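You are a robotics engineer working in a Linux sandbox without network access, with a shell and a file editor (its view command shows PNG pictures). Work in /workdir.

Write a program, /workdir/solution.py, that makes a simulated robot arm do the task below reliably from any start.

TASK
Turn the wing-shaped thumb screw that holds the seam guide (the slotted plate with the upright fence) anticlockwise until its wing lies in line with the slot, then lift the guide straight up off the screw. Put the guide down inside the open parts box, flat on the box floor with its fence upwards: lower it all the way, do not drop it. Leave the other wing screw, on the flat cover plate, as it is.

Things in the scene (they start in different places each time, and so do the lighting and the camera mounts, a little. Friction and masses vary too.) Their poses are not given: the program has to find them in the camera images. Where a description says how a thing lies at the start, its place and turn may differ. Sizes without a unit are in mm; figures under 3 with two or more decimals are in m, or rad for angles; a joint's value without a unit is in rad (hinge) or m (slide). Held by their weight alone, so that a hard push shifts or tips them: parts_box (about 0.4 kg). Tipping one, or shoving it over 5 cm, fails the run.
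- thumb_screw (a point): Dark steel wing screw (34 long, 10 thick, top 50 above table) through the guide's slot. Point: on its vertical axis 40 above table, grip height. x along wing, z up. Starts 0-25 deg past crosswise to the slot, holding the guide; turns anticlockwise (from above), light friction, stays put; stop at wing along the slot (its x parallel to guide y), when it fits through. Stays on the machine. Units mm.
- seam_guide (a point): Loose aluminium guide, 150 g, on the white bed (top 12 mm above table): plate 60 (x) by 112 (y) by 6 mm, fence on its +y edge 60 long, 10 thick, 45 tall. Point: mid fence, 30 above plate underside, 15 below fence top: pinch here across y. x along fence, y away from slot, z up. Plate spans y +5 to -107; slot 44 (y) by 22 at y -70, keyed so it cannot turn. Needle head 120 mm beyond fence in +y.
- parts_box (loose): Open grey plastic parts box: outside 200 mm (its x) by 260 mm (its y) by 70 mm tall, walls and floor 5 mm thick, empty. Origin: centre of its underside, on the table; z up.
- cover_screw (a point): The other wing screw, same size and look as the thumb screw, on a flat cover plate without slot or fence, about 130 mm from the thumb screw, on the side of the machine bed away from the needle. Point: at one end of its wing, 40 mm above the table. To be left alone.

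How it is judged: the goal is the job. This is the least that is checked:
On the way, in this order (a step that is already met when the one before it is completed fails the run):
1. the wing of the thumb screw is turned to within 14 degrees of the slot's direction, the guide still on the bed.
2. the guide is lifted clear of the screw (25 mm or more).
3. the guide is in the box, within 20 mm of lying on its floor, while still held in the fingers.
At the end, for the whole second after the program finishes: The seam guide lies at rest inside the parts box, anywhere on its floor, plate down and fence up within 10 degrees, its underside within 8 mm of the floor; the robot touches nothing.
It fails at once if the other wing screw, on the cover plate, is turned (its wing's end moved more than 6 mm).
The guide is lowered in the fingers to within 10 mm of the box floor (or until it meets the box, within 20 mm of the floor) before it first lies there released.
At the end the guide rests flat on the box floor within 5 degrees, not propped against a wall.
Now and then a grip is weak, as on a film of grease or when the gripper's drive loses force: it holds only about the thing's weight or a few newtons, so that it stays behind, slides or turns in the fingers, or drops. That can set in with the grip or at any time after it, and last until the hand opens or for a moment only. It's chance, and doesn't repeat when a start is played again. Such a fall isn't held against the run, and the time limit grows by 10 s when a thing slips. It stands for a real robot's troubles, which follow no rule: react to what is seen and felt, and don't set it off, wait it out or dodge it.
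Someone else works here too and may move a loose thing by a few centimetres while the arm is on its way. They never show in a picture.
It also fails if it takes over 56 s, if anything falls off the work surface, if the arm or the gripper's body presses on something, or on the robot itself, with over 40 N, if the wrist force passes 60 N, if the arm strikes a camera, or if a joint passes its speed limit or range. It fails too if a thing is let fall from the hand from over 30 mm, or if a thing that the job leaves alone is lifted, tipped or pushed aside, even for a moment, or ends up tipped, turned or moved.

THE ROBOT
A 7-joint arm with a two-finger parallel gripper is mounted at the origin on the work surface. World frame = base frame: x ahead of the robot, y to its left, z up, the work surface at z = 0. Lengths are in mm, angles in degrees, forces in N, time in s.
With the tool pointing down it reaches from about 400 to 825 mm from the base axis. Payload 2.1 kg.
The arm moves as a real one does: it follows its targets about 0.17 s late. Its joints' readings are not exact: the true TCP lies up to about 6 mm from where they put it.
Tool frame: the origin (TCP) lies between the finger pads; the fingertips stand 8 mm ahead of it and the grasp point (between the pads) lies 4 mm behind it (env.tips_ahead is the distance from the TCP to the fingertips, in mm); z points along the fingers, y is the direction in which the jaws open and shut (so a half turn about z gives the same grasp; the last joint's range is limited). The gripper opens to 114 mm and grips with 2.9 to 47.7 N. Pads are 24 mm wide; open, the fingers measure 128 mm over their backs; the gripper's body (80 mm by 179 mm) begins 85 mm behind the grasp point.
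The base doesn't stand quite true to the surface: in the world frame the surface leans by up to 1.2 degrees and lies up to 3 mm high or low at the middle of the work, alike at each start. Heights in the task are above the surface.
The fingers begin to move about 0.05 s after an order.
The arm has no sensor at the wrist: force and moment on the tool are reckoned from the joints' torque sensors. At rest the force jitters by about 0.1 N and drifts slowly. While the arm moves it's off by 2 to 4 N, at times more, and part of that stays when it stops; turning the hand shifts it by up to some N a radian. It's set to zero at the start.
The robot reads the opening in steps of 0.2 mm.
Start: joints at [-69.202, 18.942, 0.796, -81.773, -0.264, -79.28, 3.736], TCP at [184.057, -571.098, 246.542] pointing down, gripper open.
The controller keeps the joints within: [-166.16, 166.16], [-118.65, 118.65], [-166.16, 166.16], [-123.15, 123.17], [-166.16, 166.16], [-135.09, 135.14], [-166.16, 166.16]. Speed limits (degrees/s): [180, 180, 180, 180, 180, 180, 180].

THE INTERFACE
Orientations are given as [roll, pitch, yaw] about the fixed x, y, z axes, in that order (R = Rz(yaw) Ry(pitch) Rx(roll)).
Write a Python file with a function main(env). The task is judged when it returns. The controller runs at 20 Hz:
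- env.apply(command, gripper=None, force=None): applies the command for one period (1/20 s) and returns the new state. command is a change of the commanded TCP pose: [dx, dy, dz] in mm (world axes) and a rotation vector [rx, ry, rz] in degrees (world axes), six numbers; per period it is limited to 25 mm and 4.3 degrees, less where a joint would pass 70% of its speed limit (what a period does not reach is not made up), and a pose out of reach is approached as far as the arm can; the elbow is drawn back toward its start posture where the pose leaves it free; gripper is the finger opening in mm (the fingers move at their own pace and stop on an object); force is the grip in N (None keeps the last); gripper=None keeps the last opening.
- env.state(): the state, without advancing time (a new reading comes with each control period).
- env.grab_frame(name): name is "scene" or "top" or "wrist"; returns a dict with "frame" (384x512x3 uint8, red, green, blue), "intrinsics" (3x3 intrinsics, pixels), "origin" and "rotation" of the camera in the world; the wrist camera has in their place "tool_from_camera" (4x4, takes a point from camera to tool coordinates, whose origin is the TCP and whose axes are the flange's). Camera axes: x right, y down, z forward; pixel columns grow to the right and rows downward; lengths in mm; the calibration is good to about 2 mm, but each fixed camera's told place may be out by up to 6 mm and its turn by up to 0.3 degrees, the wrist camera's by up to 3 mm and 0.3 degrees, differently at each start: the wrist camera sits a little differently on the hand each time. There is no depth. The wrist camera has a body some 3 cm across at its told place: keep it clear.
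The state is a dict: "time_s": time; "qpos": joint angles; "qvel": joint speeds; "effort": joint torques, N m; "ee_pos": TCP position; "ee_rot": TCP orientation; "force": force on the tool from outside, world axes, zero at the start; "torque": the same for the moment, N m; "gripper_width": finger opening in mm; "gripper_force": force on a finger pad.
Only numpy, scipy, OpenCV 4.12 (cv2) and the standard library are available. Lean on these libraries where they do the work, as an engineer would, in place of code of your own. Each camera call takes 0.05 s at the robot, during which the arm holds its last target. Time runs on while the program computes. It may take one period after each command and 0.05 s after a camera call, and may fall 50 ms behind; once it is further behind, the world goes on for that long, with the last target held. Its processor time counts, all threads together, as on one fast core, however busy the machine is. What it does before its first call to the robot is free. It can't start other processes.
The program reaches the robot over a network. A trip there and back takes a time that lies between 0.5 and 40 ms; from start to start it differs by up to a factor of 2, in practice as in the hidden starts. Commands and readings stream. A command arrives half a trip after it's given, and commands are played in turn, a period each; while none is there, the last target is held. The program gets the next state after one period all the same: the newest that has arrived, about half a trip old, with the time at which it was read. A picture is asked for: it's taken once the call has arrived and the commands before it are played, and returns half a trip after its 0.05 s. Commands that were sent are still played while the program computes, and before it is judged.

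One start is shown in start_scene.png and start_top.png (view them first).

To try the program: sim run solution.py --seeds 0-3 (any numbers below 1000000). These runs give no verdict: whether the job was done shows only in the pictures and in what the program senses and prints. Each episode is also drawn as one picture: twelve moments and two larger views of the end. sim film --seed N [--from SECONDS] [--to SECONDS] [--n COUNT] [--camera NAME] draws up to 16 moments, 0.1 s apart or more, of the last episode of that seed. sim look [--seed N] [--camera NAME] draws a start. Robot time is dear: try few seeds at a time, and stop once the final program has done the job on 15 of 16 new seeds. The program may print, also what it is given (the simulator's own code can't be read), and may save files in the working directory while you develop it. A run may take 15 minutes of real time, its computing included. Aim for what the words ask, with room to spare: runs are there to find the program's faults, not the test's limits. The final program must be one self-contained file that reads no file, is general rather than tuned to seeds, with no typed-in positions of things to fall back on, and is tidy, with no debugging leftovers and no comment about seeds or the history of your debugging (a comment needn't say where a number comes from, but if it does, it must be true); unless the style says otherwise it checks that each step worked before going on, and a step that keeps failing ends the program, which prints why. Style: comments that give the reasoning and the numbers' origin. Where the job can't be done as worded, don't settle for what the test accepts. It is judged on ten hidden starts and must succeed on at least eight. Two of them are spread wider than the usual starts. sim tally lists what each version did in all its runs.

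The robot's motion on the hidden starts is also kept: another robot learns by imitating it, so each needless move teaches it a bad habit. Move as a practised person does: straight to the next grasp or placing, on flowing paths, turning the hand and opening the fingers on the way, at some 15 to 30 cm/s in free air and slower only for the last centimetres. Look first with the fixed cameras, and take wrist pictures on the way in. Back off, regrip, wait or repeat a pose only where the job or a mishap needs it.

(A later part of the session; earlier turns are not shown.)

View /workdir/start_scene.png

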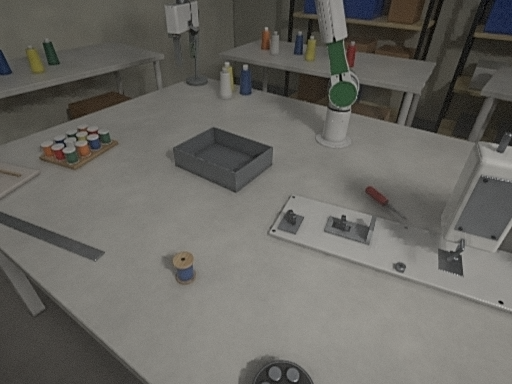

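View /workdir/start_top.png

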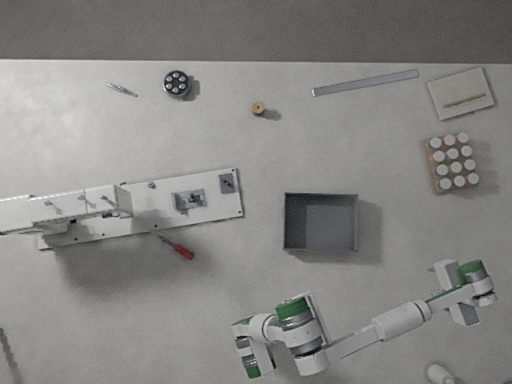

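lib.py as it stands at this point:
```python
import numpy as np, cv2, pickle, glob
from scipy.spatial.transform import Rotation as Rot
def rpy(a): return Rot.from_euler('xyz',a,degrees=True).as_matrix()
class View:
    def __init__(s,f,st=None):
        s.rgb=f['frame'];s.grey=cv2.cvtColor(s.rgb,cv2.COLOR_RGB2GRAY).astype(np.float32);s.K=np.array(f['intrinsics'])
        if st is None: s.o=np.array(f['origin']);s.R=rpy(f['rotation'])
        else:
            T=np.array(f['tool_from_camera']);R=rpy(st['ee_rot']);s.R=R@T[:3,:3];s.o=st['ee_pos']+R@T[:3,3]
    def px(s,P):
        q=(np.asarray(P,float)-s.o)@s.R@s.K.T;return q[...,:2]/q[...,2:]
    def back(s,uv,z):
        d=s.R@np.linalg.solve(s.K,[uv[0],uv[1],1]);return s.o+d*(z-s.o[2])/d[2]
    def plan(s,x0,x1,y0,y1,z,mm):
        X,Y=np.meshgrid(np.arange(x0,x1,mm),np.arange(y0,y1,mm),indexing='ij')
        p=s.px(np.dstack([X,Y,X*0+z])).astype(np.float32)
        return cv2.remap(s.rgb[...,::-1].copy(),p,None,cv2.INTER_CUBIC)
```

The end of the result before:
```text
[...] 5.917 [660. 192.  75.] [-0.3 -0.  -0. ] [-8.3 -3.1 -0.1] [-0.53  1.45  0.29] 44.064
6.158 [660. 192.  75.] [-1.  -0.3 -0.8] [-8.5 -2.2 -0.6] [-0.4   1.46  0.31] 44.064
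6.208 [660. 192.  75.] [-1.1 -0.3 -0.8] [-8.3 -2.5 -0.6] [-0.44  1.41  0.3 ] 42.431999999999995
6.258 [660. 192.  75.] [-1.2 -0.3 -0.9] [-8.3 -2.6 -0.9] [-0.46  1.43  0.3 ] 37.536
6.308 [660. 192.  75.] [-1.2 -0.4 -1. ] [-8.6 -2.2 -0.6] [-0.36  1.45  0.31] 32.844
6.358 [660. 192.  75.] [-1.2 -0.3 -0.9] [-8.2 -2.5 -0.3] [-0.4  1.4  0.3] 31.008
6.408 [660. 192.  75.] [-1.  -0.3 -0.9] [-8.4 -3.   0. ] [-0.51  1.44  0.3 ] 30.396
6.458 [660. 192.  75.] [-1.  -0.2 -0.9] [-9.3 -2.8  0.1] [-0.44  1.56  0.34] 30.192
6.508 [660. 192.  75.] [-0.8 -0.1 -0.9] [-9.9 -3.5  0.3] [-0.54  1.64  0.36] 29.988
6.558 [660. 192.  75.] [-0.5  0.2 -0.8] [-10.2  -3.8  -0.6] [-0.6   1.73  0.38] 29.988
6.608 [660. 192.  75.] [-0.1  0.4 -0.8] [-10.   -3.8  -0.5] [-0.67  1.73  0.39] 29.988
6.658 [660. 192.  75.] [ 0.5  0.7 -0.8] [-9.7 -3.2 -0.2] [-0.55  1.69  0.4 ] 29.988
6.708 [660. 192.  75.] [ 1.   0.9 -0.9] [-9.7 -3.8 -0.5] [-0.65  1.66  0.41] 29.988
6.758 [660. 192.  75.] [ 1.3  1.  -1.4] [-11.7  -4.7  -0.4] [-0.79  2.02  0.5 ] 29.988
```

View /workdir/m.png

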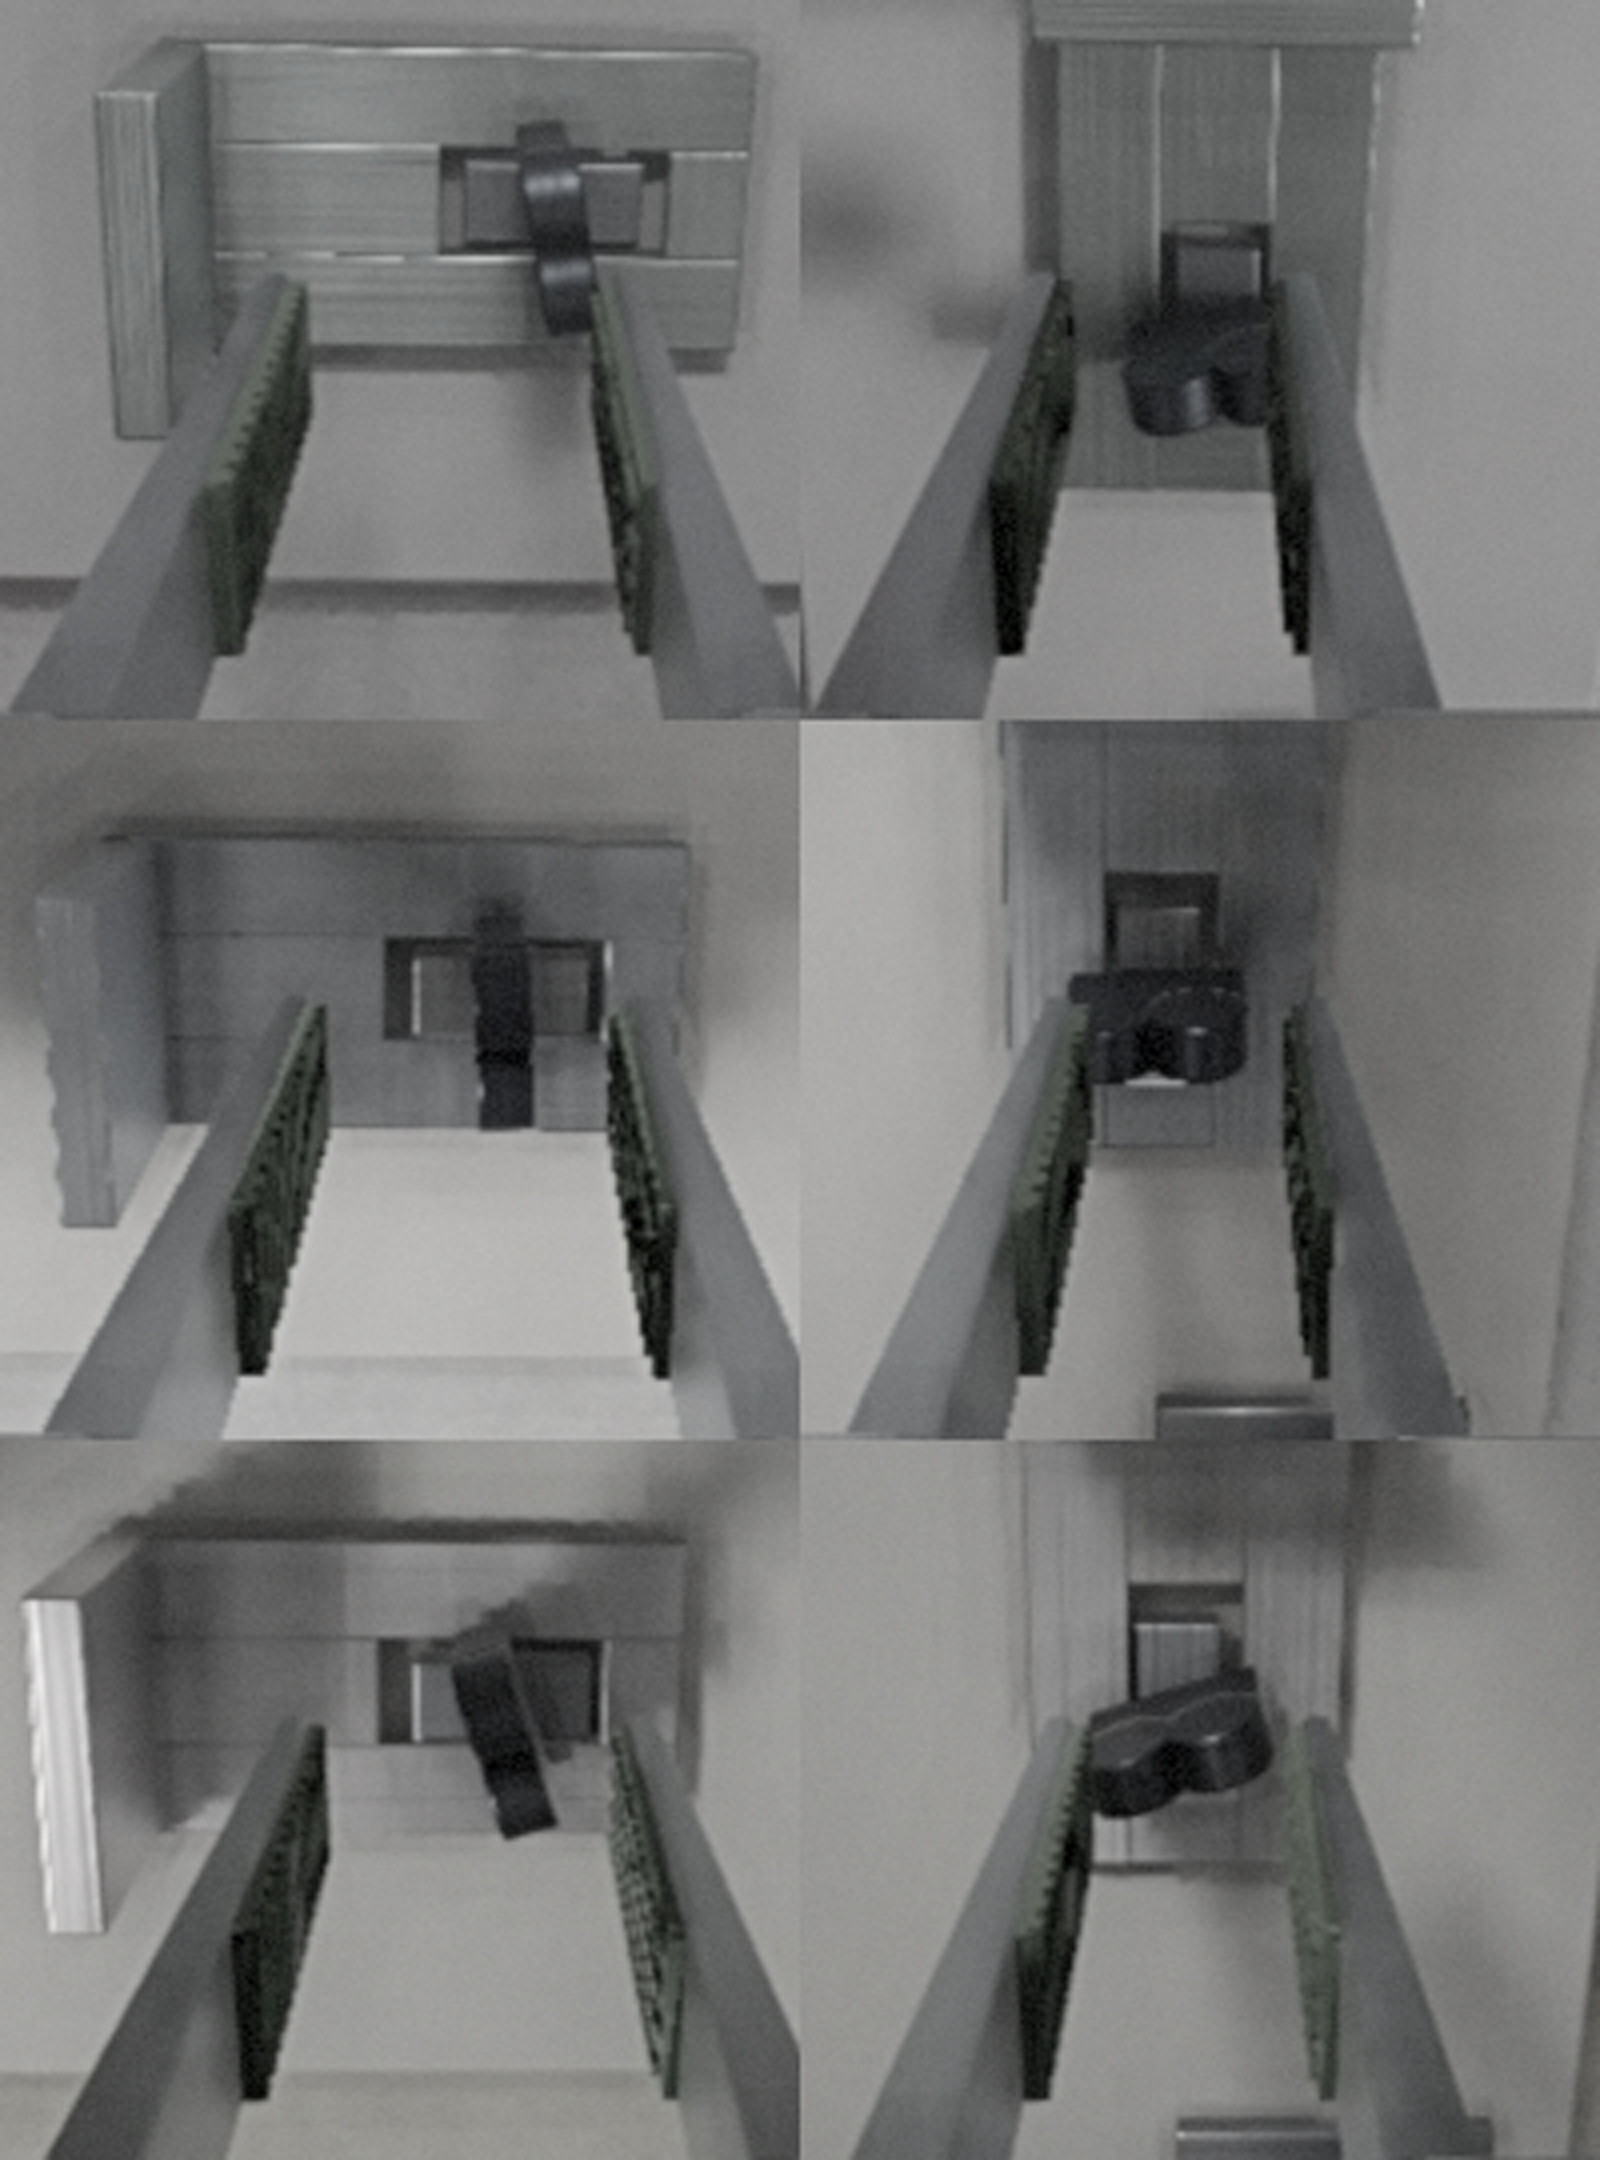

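```bash
cd /workdir; cat > ba.py <<'E'
from lib import *
from scipy.optimize import least_squares
D=[pickle.load(open(f,'rb')) for f in sorted(glob.glob('d/p_*'))]
# rough bolt pixels: order (+,-),(-,-),(+,+),(-,+)
G=[[[(357,108),(342,247),(55,101),(75,244)],[(452,107),(422,273),(84,98),(103,270)],[(482,107),(443,294),(58,96),(84,291)],[None,None,(377,36),(146,29)]],
[[(347,123),(334,258),None,(71,255)],[(437,126),(409,287),(77,118),(97,283)],[(464,129),(429,308),(52,120),(79,305)],[None,None,(361,16),(128,10)]],
[[(346,118),(335,255),(48,114),(69,255)],[(439,121),(412,283),(76,116),(98,283)],[(466,121),(432,304),(48,116),(77,305)],[None,None,(367,12),(130,8)]]]
obs=[];cr=[]
for i,d in enumerate(D):
  for j in range(4):
    g=cv2.cvtColor(d['w'][j+1][0]['frame'],cv2.COLOR_RGB2GRAY).astype(np.float32)
    for k,p in enumerate(G[i][j]):
      if p is None: continue
      from scipy.ndimage import map_coordinates as mc
      th=np.linspace(0,2*np.pi,32,endpoint=False);r=np.arange(2.5,10,.1);c=np.array(p,float)
      gs=cv2.GaussianBlur(g,(0,0),.7)
      pr=mc(gs,[c[1]+np.outer(np.sin(th),r),c[0]+np.outer(np.cos(th),r)],order=3,mode='nearest');rr=r[np.gradient(pr,axis=1).argmax(1)]
      A=np.c_[np.cos(th),np.sin(th),th*0+1,np.cos(2*th),np.sin(2*th)]
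      s=least_squares(lambda x:A@x-rr,[0,0,np.median(rr),0,0],loss='cauchy',f_scale=.2).x
      obs.append((i,j,k,c+s[:2]))
# hand-picked guide corners (4x crops)
M=[]
def add(i,j,P,x,y): M.append((i,j,np.array(P,float),np.array([(x+.5-(800 if j==3 else 0))/4-.5+(150 if j==3 else 130),(y+.5-720*i)/4-.5+160])))
add(0,2,(11,22,6),440,146);add(0,2,(11,-22,6),670,151);add(0,2,(-11,22,6),440,254);add(0,2,(-11,-22,6),666,257);add(0,2,(30,-37,6),757,52);add(0,2,(30,75,45),95,91);add(0,2,(30,65,45),157,92);add(0,2,(-30,75,45),114,437);add(0,2,(-30,65,45),170,438)
add(0,3,(-11,22,6),1162,221);add(0,3,(11,22,6),1271,224);add(0,3,(-30,65,45),1032,42);add(0,3,(30,65,45),1420,48)
add(1,2,(11,22,6),384,938);add(1,2,(-11,22,6),386,1040);add(1,2,(30,-37,6),689,842);add(1,2,(-30,75,45),62,1225);add(1,2,(-30,65,45),116,1226);add(1,2,(30,75,45),36,897)
add(1,3,(-11,22,6),1105,872);add(1,3,(11,22,6),1219,873)
add(2,2,(11,22,6),378,1639);add(2,2,(-11,22,6),381,1743);add(2,2,(30,-37,6),686,1542);add(2,2,(30,75,45),22,1598);add(2,2,(30,65,45),80,1599);add(2,2,(-30,75,45),50,1933);add(2,2,(-30,65,45),104,1933)
add(2,3,(-11,22,6),1129,1584);add(2,3,(11,22,6),1244,1584)
def res(x,show=False):
    B=np.c_[x[:8].reshape(4,2),np.full(4,x[8])];k1,f=x[9:11];o=[]
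    def pj(i,j,P):
        q=x[11+15*i:26+15*i];fr,_,s=D[i]['w'][j+1];T=fr['tool_from_camera'];K=fr['intrinsics']
        W=rpy(q[3:6])@P+q[:3]+x[56+(i*4+j)*3:][:3];t=rpy(s['ee_rot']).T@(W-s['ee_pos']);c=(T[:3,:3]@rpy(q[9:12])).T@(t-T[:3,3]-q[6:9])
        n=c[:2]/c[2];n=n*(1+k1*n@n)*(1+f);return n*K[0,0]+K[:2,2]
    for i,j,k,p in obs:o+=list((pj(i,j,B[k])-p)/.2)
    n=len(o)
    for i,j,P,p in M:
        q=x[23+15*i:26+15*i];o+=list((pj(i,j,rpy([0,0,q[2]])@P+[q[0],q[1],0])-p)/.5)
    if show: print('rms',np.std(o[:n])*.2,np.std(o[n:])*.5)
    for i in range(3): q=x[11+15*i:26+15*i];o+=list(q[6:9]/2)+list(q[9:12]/.2)+list(q[12:]/.1)
    return np.r_[o,x[56:]/.4]
x=np.r_[77.5,-158,-77.5,-158,77.5,147,-77.5,147,0,0,0,np.concatenate([np.r_[d['p'],0,0,d['a'],np.zeros(9)] for d in D]),np.zeros(36)]
r=least_squares(res,x,loss='soft_l1');x=r.x;res(x,1);np.set_printoptions(suppress=True,linewidth=150,precision=3)
print(x[:11]);print(np.sqrt(np.diag(np.linalg.inv(r.jac.T@r.jac)))[:26]);print(x[11:56].reshape(3,15));print(x[56:].reshape(3,12))
E
python3 ba.py;  python3 -c "
from lib import *
r=[]
for f in sorted(glob.glob('d/p_*')):
  d=pickle.load(open(f,'rb'));r.append(d['w'][0][0]['frame'][210:,:,::-1]);print(d['w'][0][0]['tool_from_camera'][:3].round(4).tolist())
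cv2.imwrite('m.png',cv2.resize(np.vstack(r),None,fx=4,fy=4,interpolation=cv2.INTER_CUBIC)*1.5)"
```

View /workdir/m.png

```text
rms 0.07971427564832537 0.5436913189601634
[  79.275 -155.849  -75.388 -155.535   79.976  149.144  -75.665  149.534    1.213    0.001    0.004]
[0.566 0.663 0.66  0.681 0.481 0.448 0.53  0.494 0.531 0.005 0.005 0.447 0.436 2.281 0.207 0.219 0.265 0.78  0.68  2.    0.136 0.122 0.211 0.277
 0.287 0.101]
[[472.379 121.352  13.777   0.799   0.426   9.693   3.901   0.994   0.      0.037   0.009  -0.093  -0.645  -1.347   0.034]
 [549.946  49.467  11.268   0.561   0.789 -10.185   5.091  -0.706  -0.001  -0.057  -0.232  -0.089   0.005   0.001   0.   ]
 [653.96  184.896  13.81    0.477   0.813 -11.711   4.535  -1.391   0.018  -0.04   -0.034   0.009   0.271   0.679  -0.032]]
[[ 0.292  0.276  0.083 -0.419 -0.151 -0.353  0.026 -0.037 -0.031  0.028 -0.05   0.252]
 [ 0.226  0.058  0.047 -0.508 -0.012 -0.271  0.072 -0.014 -0.055  0.047 -0.032  0.286]
 [ 0.017  0.084  0.113 -0.089 -0.059 -0.063  0.015  0.002 -0.058  0.056 -0.025  0.01 ]]
[[-0.0004, -0.9605, -0.2784, 81.4036], [1.0, -0.0006, 0.0005, 5.9184], [-0.0006, -0.2784, 0.9605, -170.5495]]
[[-0.0004, -0.9605, -0.2784, 81.4043], [1.0, -0.0006, 0.0005, 5.9244], [-0.0006, -0.2784, 0.9605, -170.5511]]
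[[-0.0004, -0.9605, -0.2784, 81.4035], [1.0, -0.0006, 0.0005, 5.92], [-0.0006, -0.2784, 0.9605, -170.5513]]
[ WARN:0@0.315] global loadsave.cpp:1063 imwrite_ Unsupported depth image for selected encoder is fallbacked to CV_8U.
```

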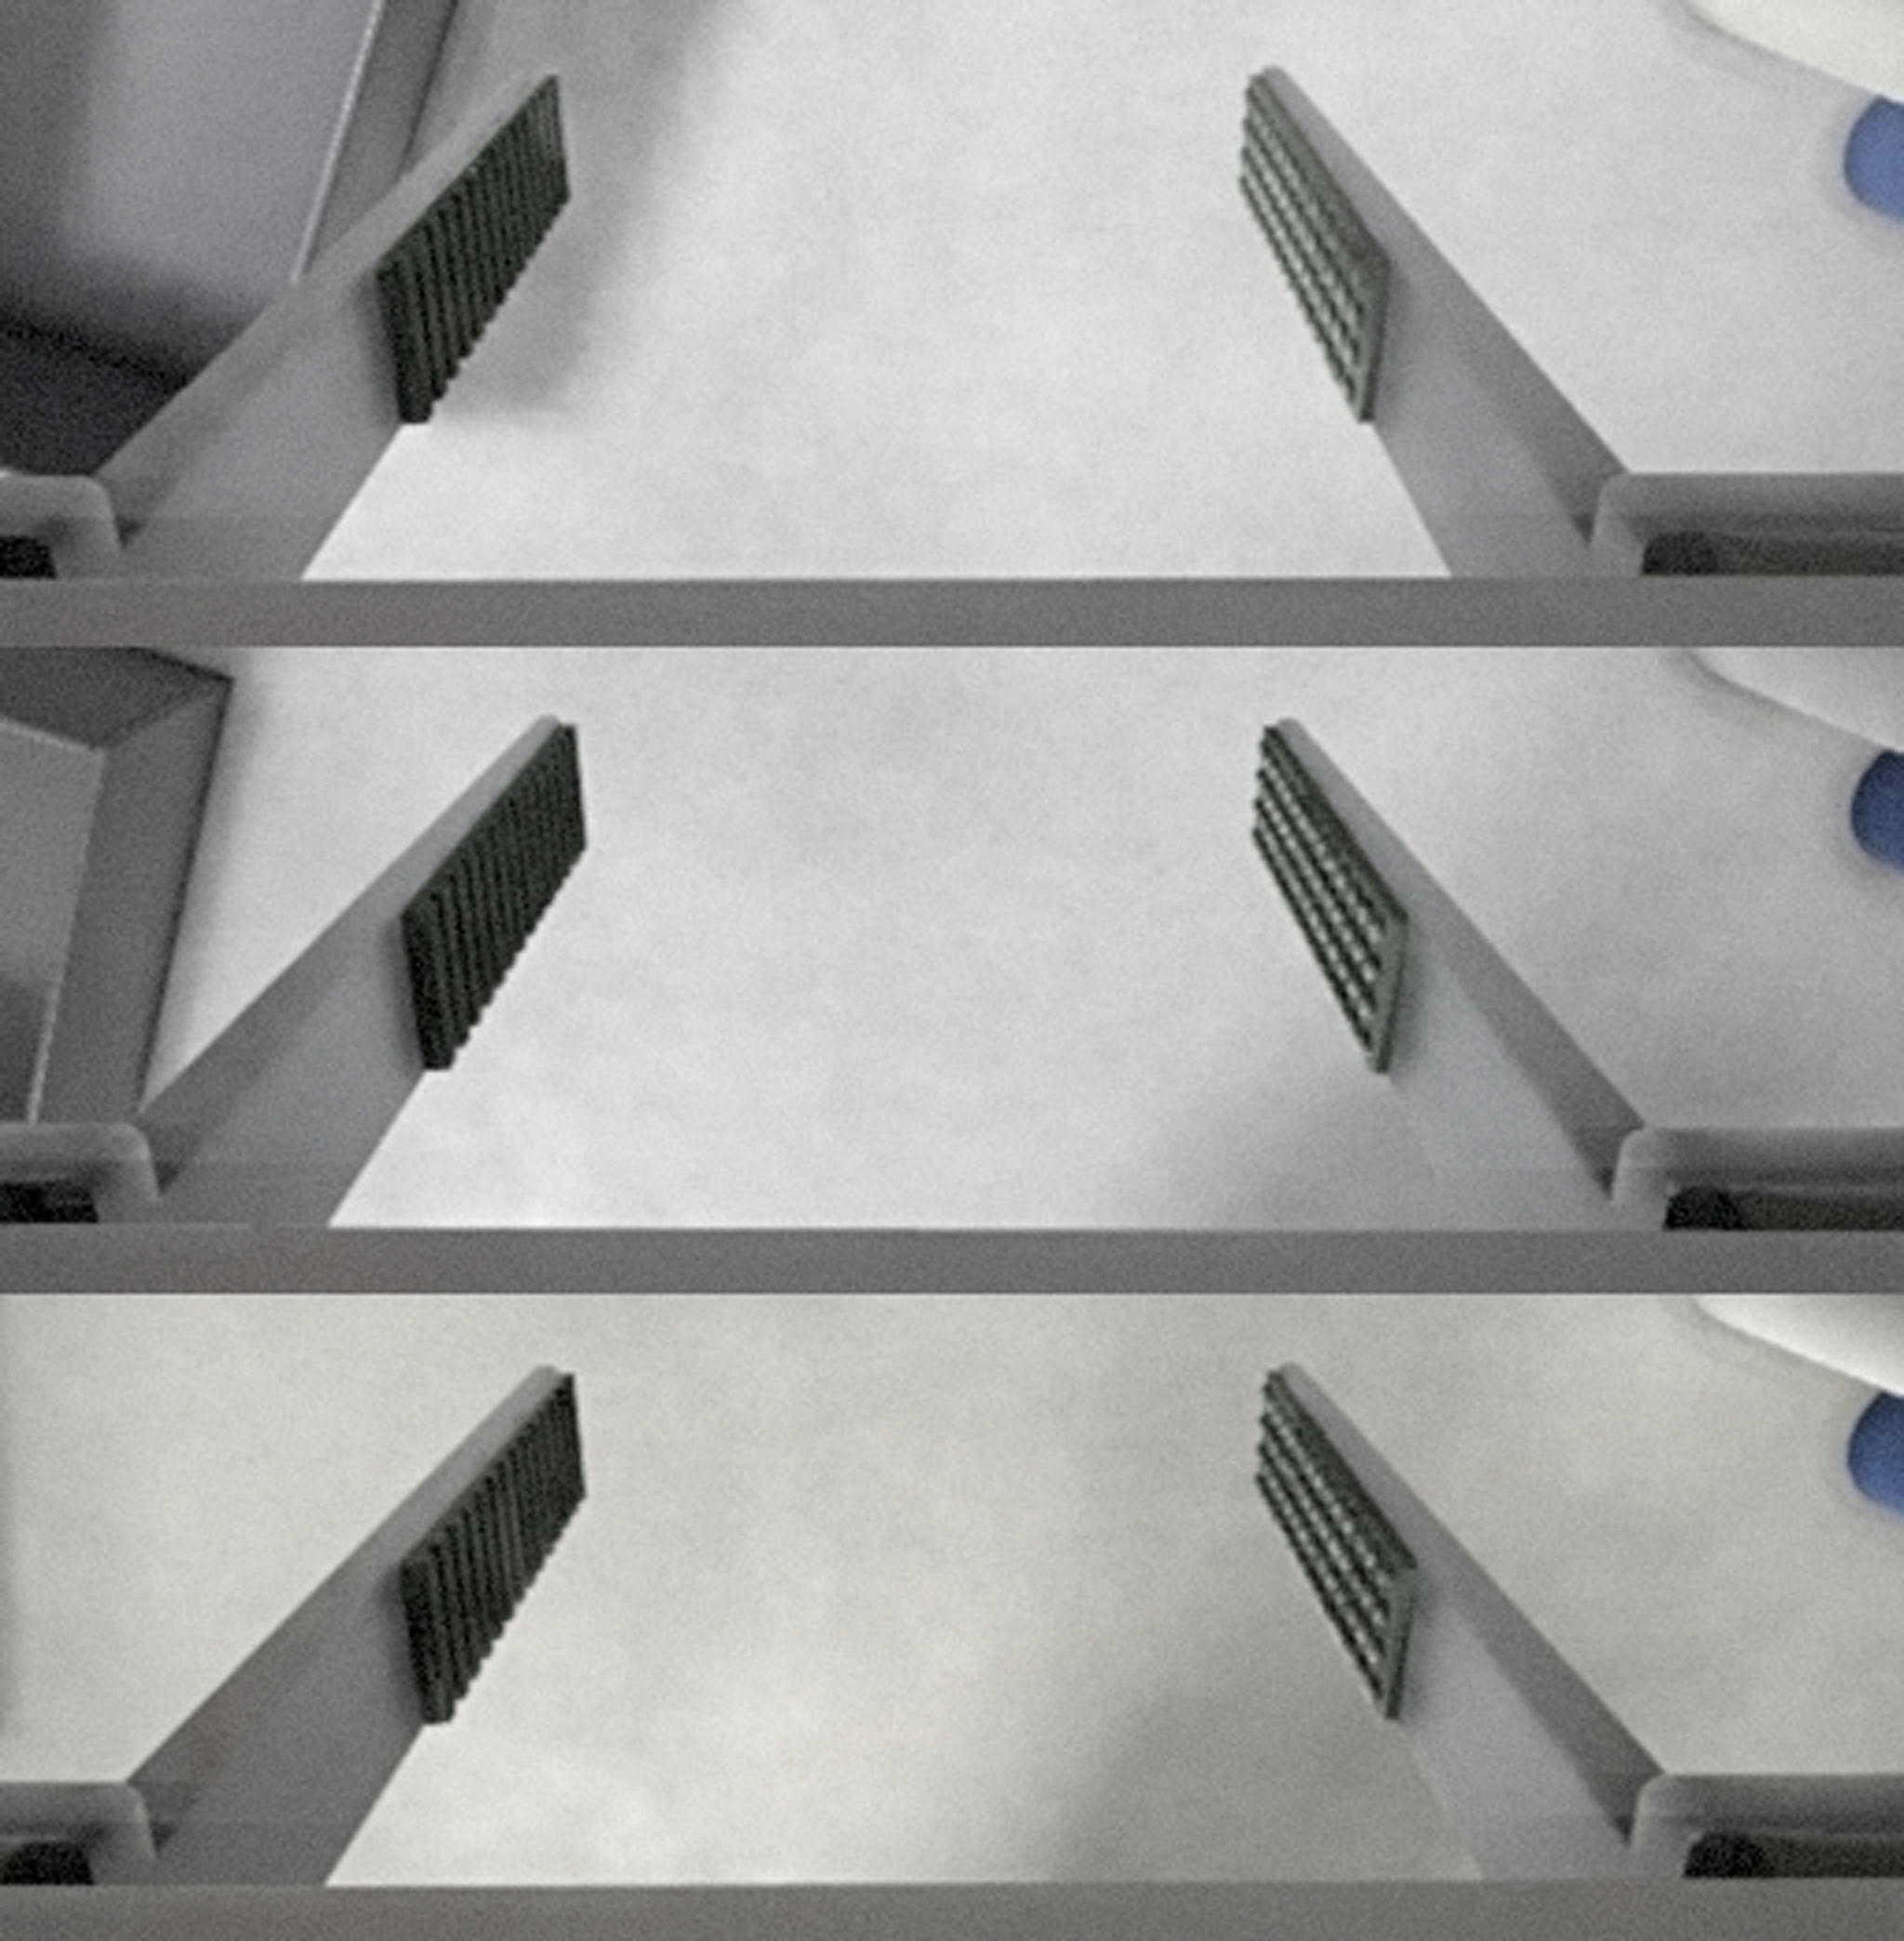

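```bash
cd /workdir; sed -i 's|q\[12:\]/.1|q[12:]/1|; s|return np.r_\[o,x\[56:\]/.4\]|return np.r_[o,x[56:]/.4,x[9:11]*1e5]|' ba.py; cat >> ba.py <<'E'
o=[]
for i,d in enumerate(D):
    q=x[11+15*i:26+15*i];fr,_,s=d['w'][3];fr=dict(fr);T=fr['tool_from_camera'].copy();T[:3,3]+=q[6:9];T[:3,:3]=T[:3,:3]@rpy(q[9:12]);fr['tool_from_camera']=T
    v=View(fr,s);R=rpy(q[3:6]);v.o=R.T@(v.o-q[:3]);v.R=R.T@v.R;print(v.o)
    o.append(v.plan(-100,100,-200,200,3,.25)[::-1,::-1])
    pts=[[(557,78),(570,198),(428,421),(397,265),(530,70),(100,470)],[(577,727),(587,845),(450,1067),(420,912),(543,717),(137,1113)],[(574,1376),(585,1495),(452,1720),(418,1563),(540,1367),(126,1781)]][i]
    ptr=[[(1247,80),(1239,185),(1358,420),(1376,262),(1280,69),(1629,472)],[(1262,729),(1252,835),(1375,1070),(1393,912),(1296,720),(1646,1127)],[(1264,1374),(1255,1480),(1385,1717),(1403,1560),(1297,1365),(1665,1773)]][i]
    for sg,pp in((-1,pts),(1,ptr)):
        r=[]
        for k,(u,w) in enumerate(pp):
            dd=T[:3,:3]@np.linalg.solve(fr['intrinsics'],[(u+.5)/3.719-.5,(w+.5-647*i)/3.719+209.5,1])
            t=(sg*56.8-T[1,3])/dd[1] if k<4 else ((10,13)[k-4]-T[0,3])/dd[0]
            r.append((T[:3,3]+t*dd).round(1).tolist())
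        print(r)
cv2.imwrite('m.png',np.vstack(o[:2]))
E
python3 ba.py; python3 -c "import scipy;print(scipy.__version__)"
```

View /workdir/m.png

```text
rms 0.05903865281667769 0.47827729013196413
[  79.248 -156.047  -75.519 -155.558   80.2    149.25   -75.473  149.711    1.327   -0.       0.   ]
[1.809 1.255 1.824 1.276 1.714 1.22  1.741 1.203 0.449 0.    0.    0.837 0.924 2.06  0.177 0.198 0.63  0.684 0.681 2.    0.129 0.119 0.203 0.759
 0.863 0.601]
[[472.443 121.372  14.62    0.694   0.557   9.749   3.849   0.799  -0.001   0.011   0.062  -0.074  -0.91   -1.55   -0.04 ]
 [549.92   49.374  12.063   0.549   0.858 -10.124   4.81   -0.832  -0.003  -0.04   -0.194  -0.093   0.057   0.082  -0.011]
 [653.843 184.676  14.549   0.538   0.807 -11.656   3.986  -1.512   0.015   0.025   0.008  -0.003   0.782   1.164   0.058]]
[[ 0.301  0.253  0.2   -0.445 -0.189 -0.351  0.026  0.002 -0.129  0.03  -0.046  0.242]
 [ 0.277  0.071  0.127 -0.504 -0.028 -0.26   0.037 -0.012 -0.12   0.049 -0.03   0.249]
 [ 0.119  0.125  0.158 -0.07  -0.073 -0.064 -0.105 -0.024 -0.124  0.057 -0.023  0.035]]
[ 73.501  15.164 233.631]
[[11.6, -56.8, 5.0], [-10.5, -56.8, 5.4], [-10.6, -56.8, -50.5], [12.3, -56.8, -52.3], [10.0, -63.9, 12.3], [13.0, -67.1, -86.4]]
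[[10.7, 56.8, 6.5], [-8.4, 56.8, 6.3], [-8.8, 56.8, -52.6], [12.7, 56.8, -52.4], [10.0, 64.1, 13.0], [13.0, 66.6, -86.6]]
[ 88.529   3.992 237.178]
[[11.2, -56.8, 6.9], [-10.3, -56.8, 6.2], [-10.3, -56.8, -49.9], [12.6, -56.8, -51.8], [10.0, -65.0, 14.0], [13.0, -67.2, -85.2]]
[[11.2, 56.8, 6.5], [-8.7, 56.8, 7.2], [-8.6, 56.8, -52.2], [12.9, 56.8, -51.8], [10.0, 64.4, 13.2], [13.0, 66.2, -86.5]]
[ 84.038   4.044 234.649]
[[10.9, -56.8, 5.6], [-10.7, -56.8, 5.3], [-11.6, -56.8, -49.8], [12.1, -56.8, -52.5], [10.0, -64.6, 11.7], [13.0, -66.2, -88.2]]
[[11.2, 56.8, 5.5], [-8.2, 56.8, 5.7], [-7.7, 56.8, -54.3], [13.3, 56.8, -53.9], [10.0, 64.3, 12.4], [13.0, 66.8, -87.3]]
1.16.1
```

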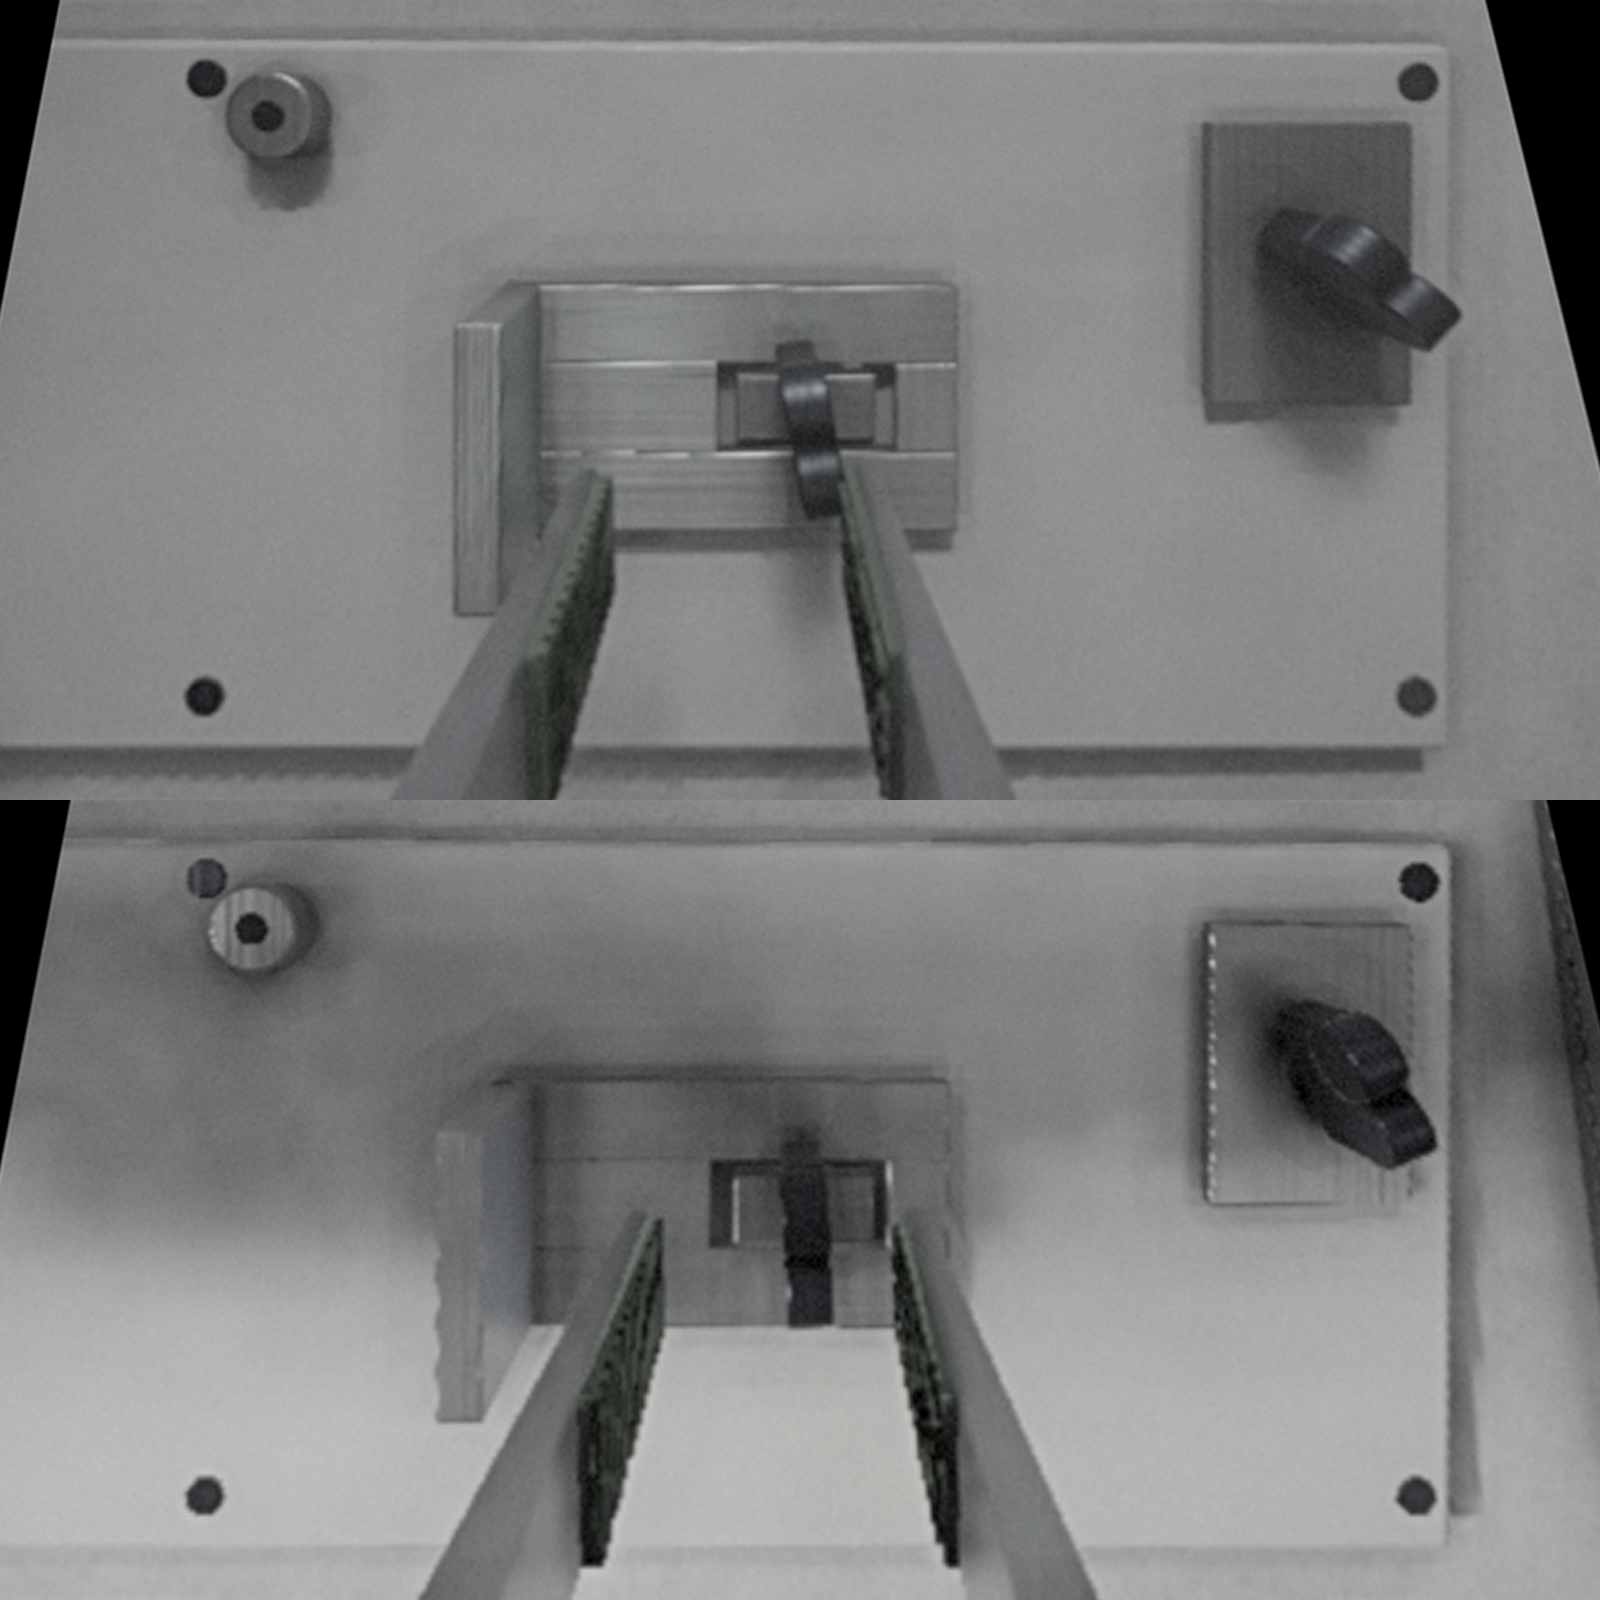

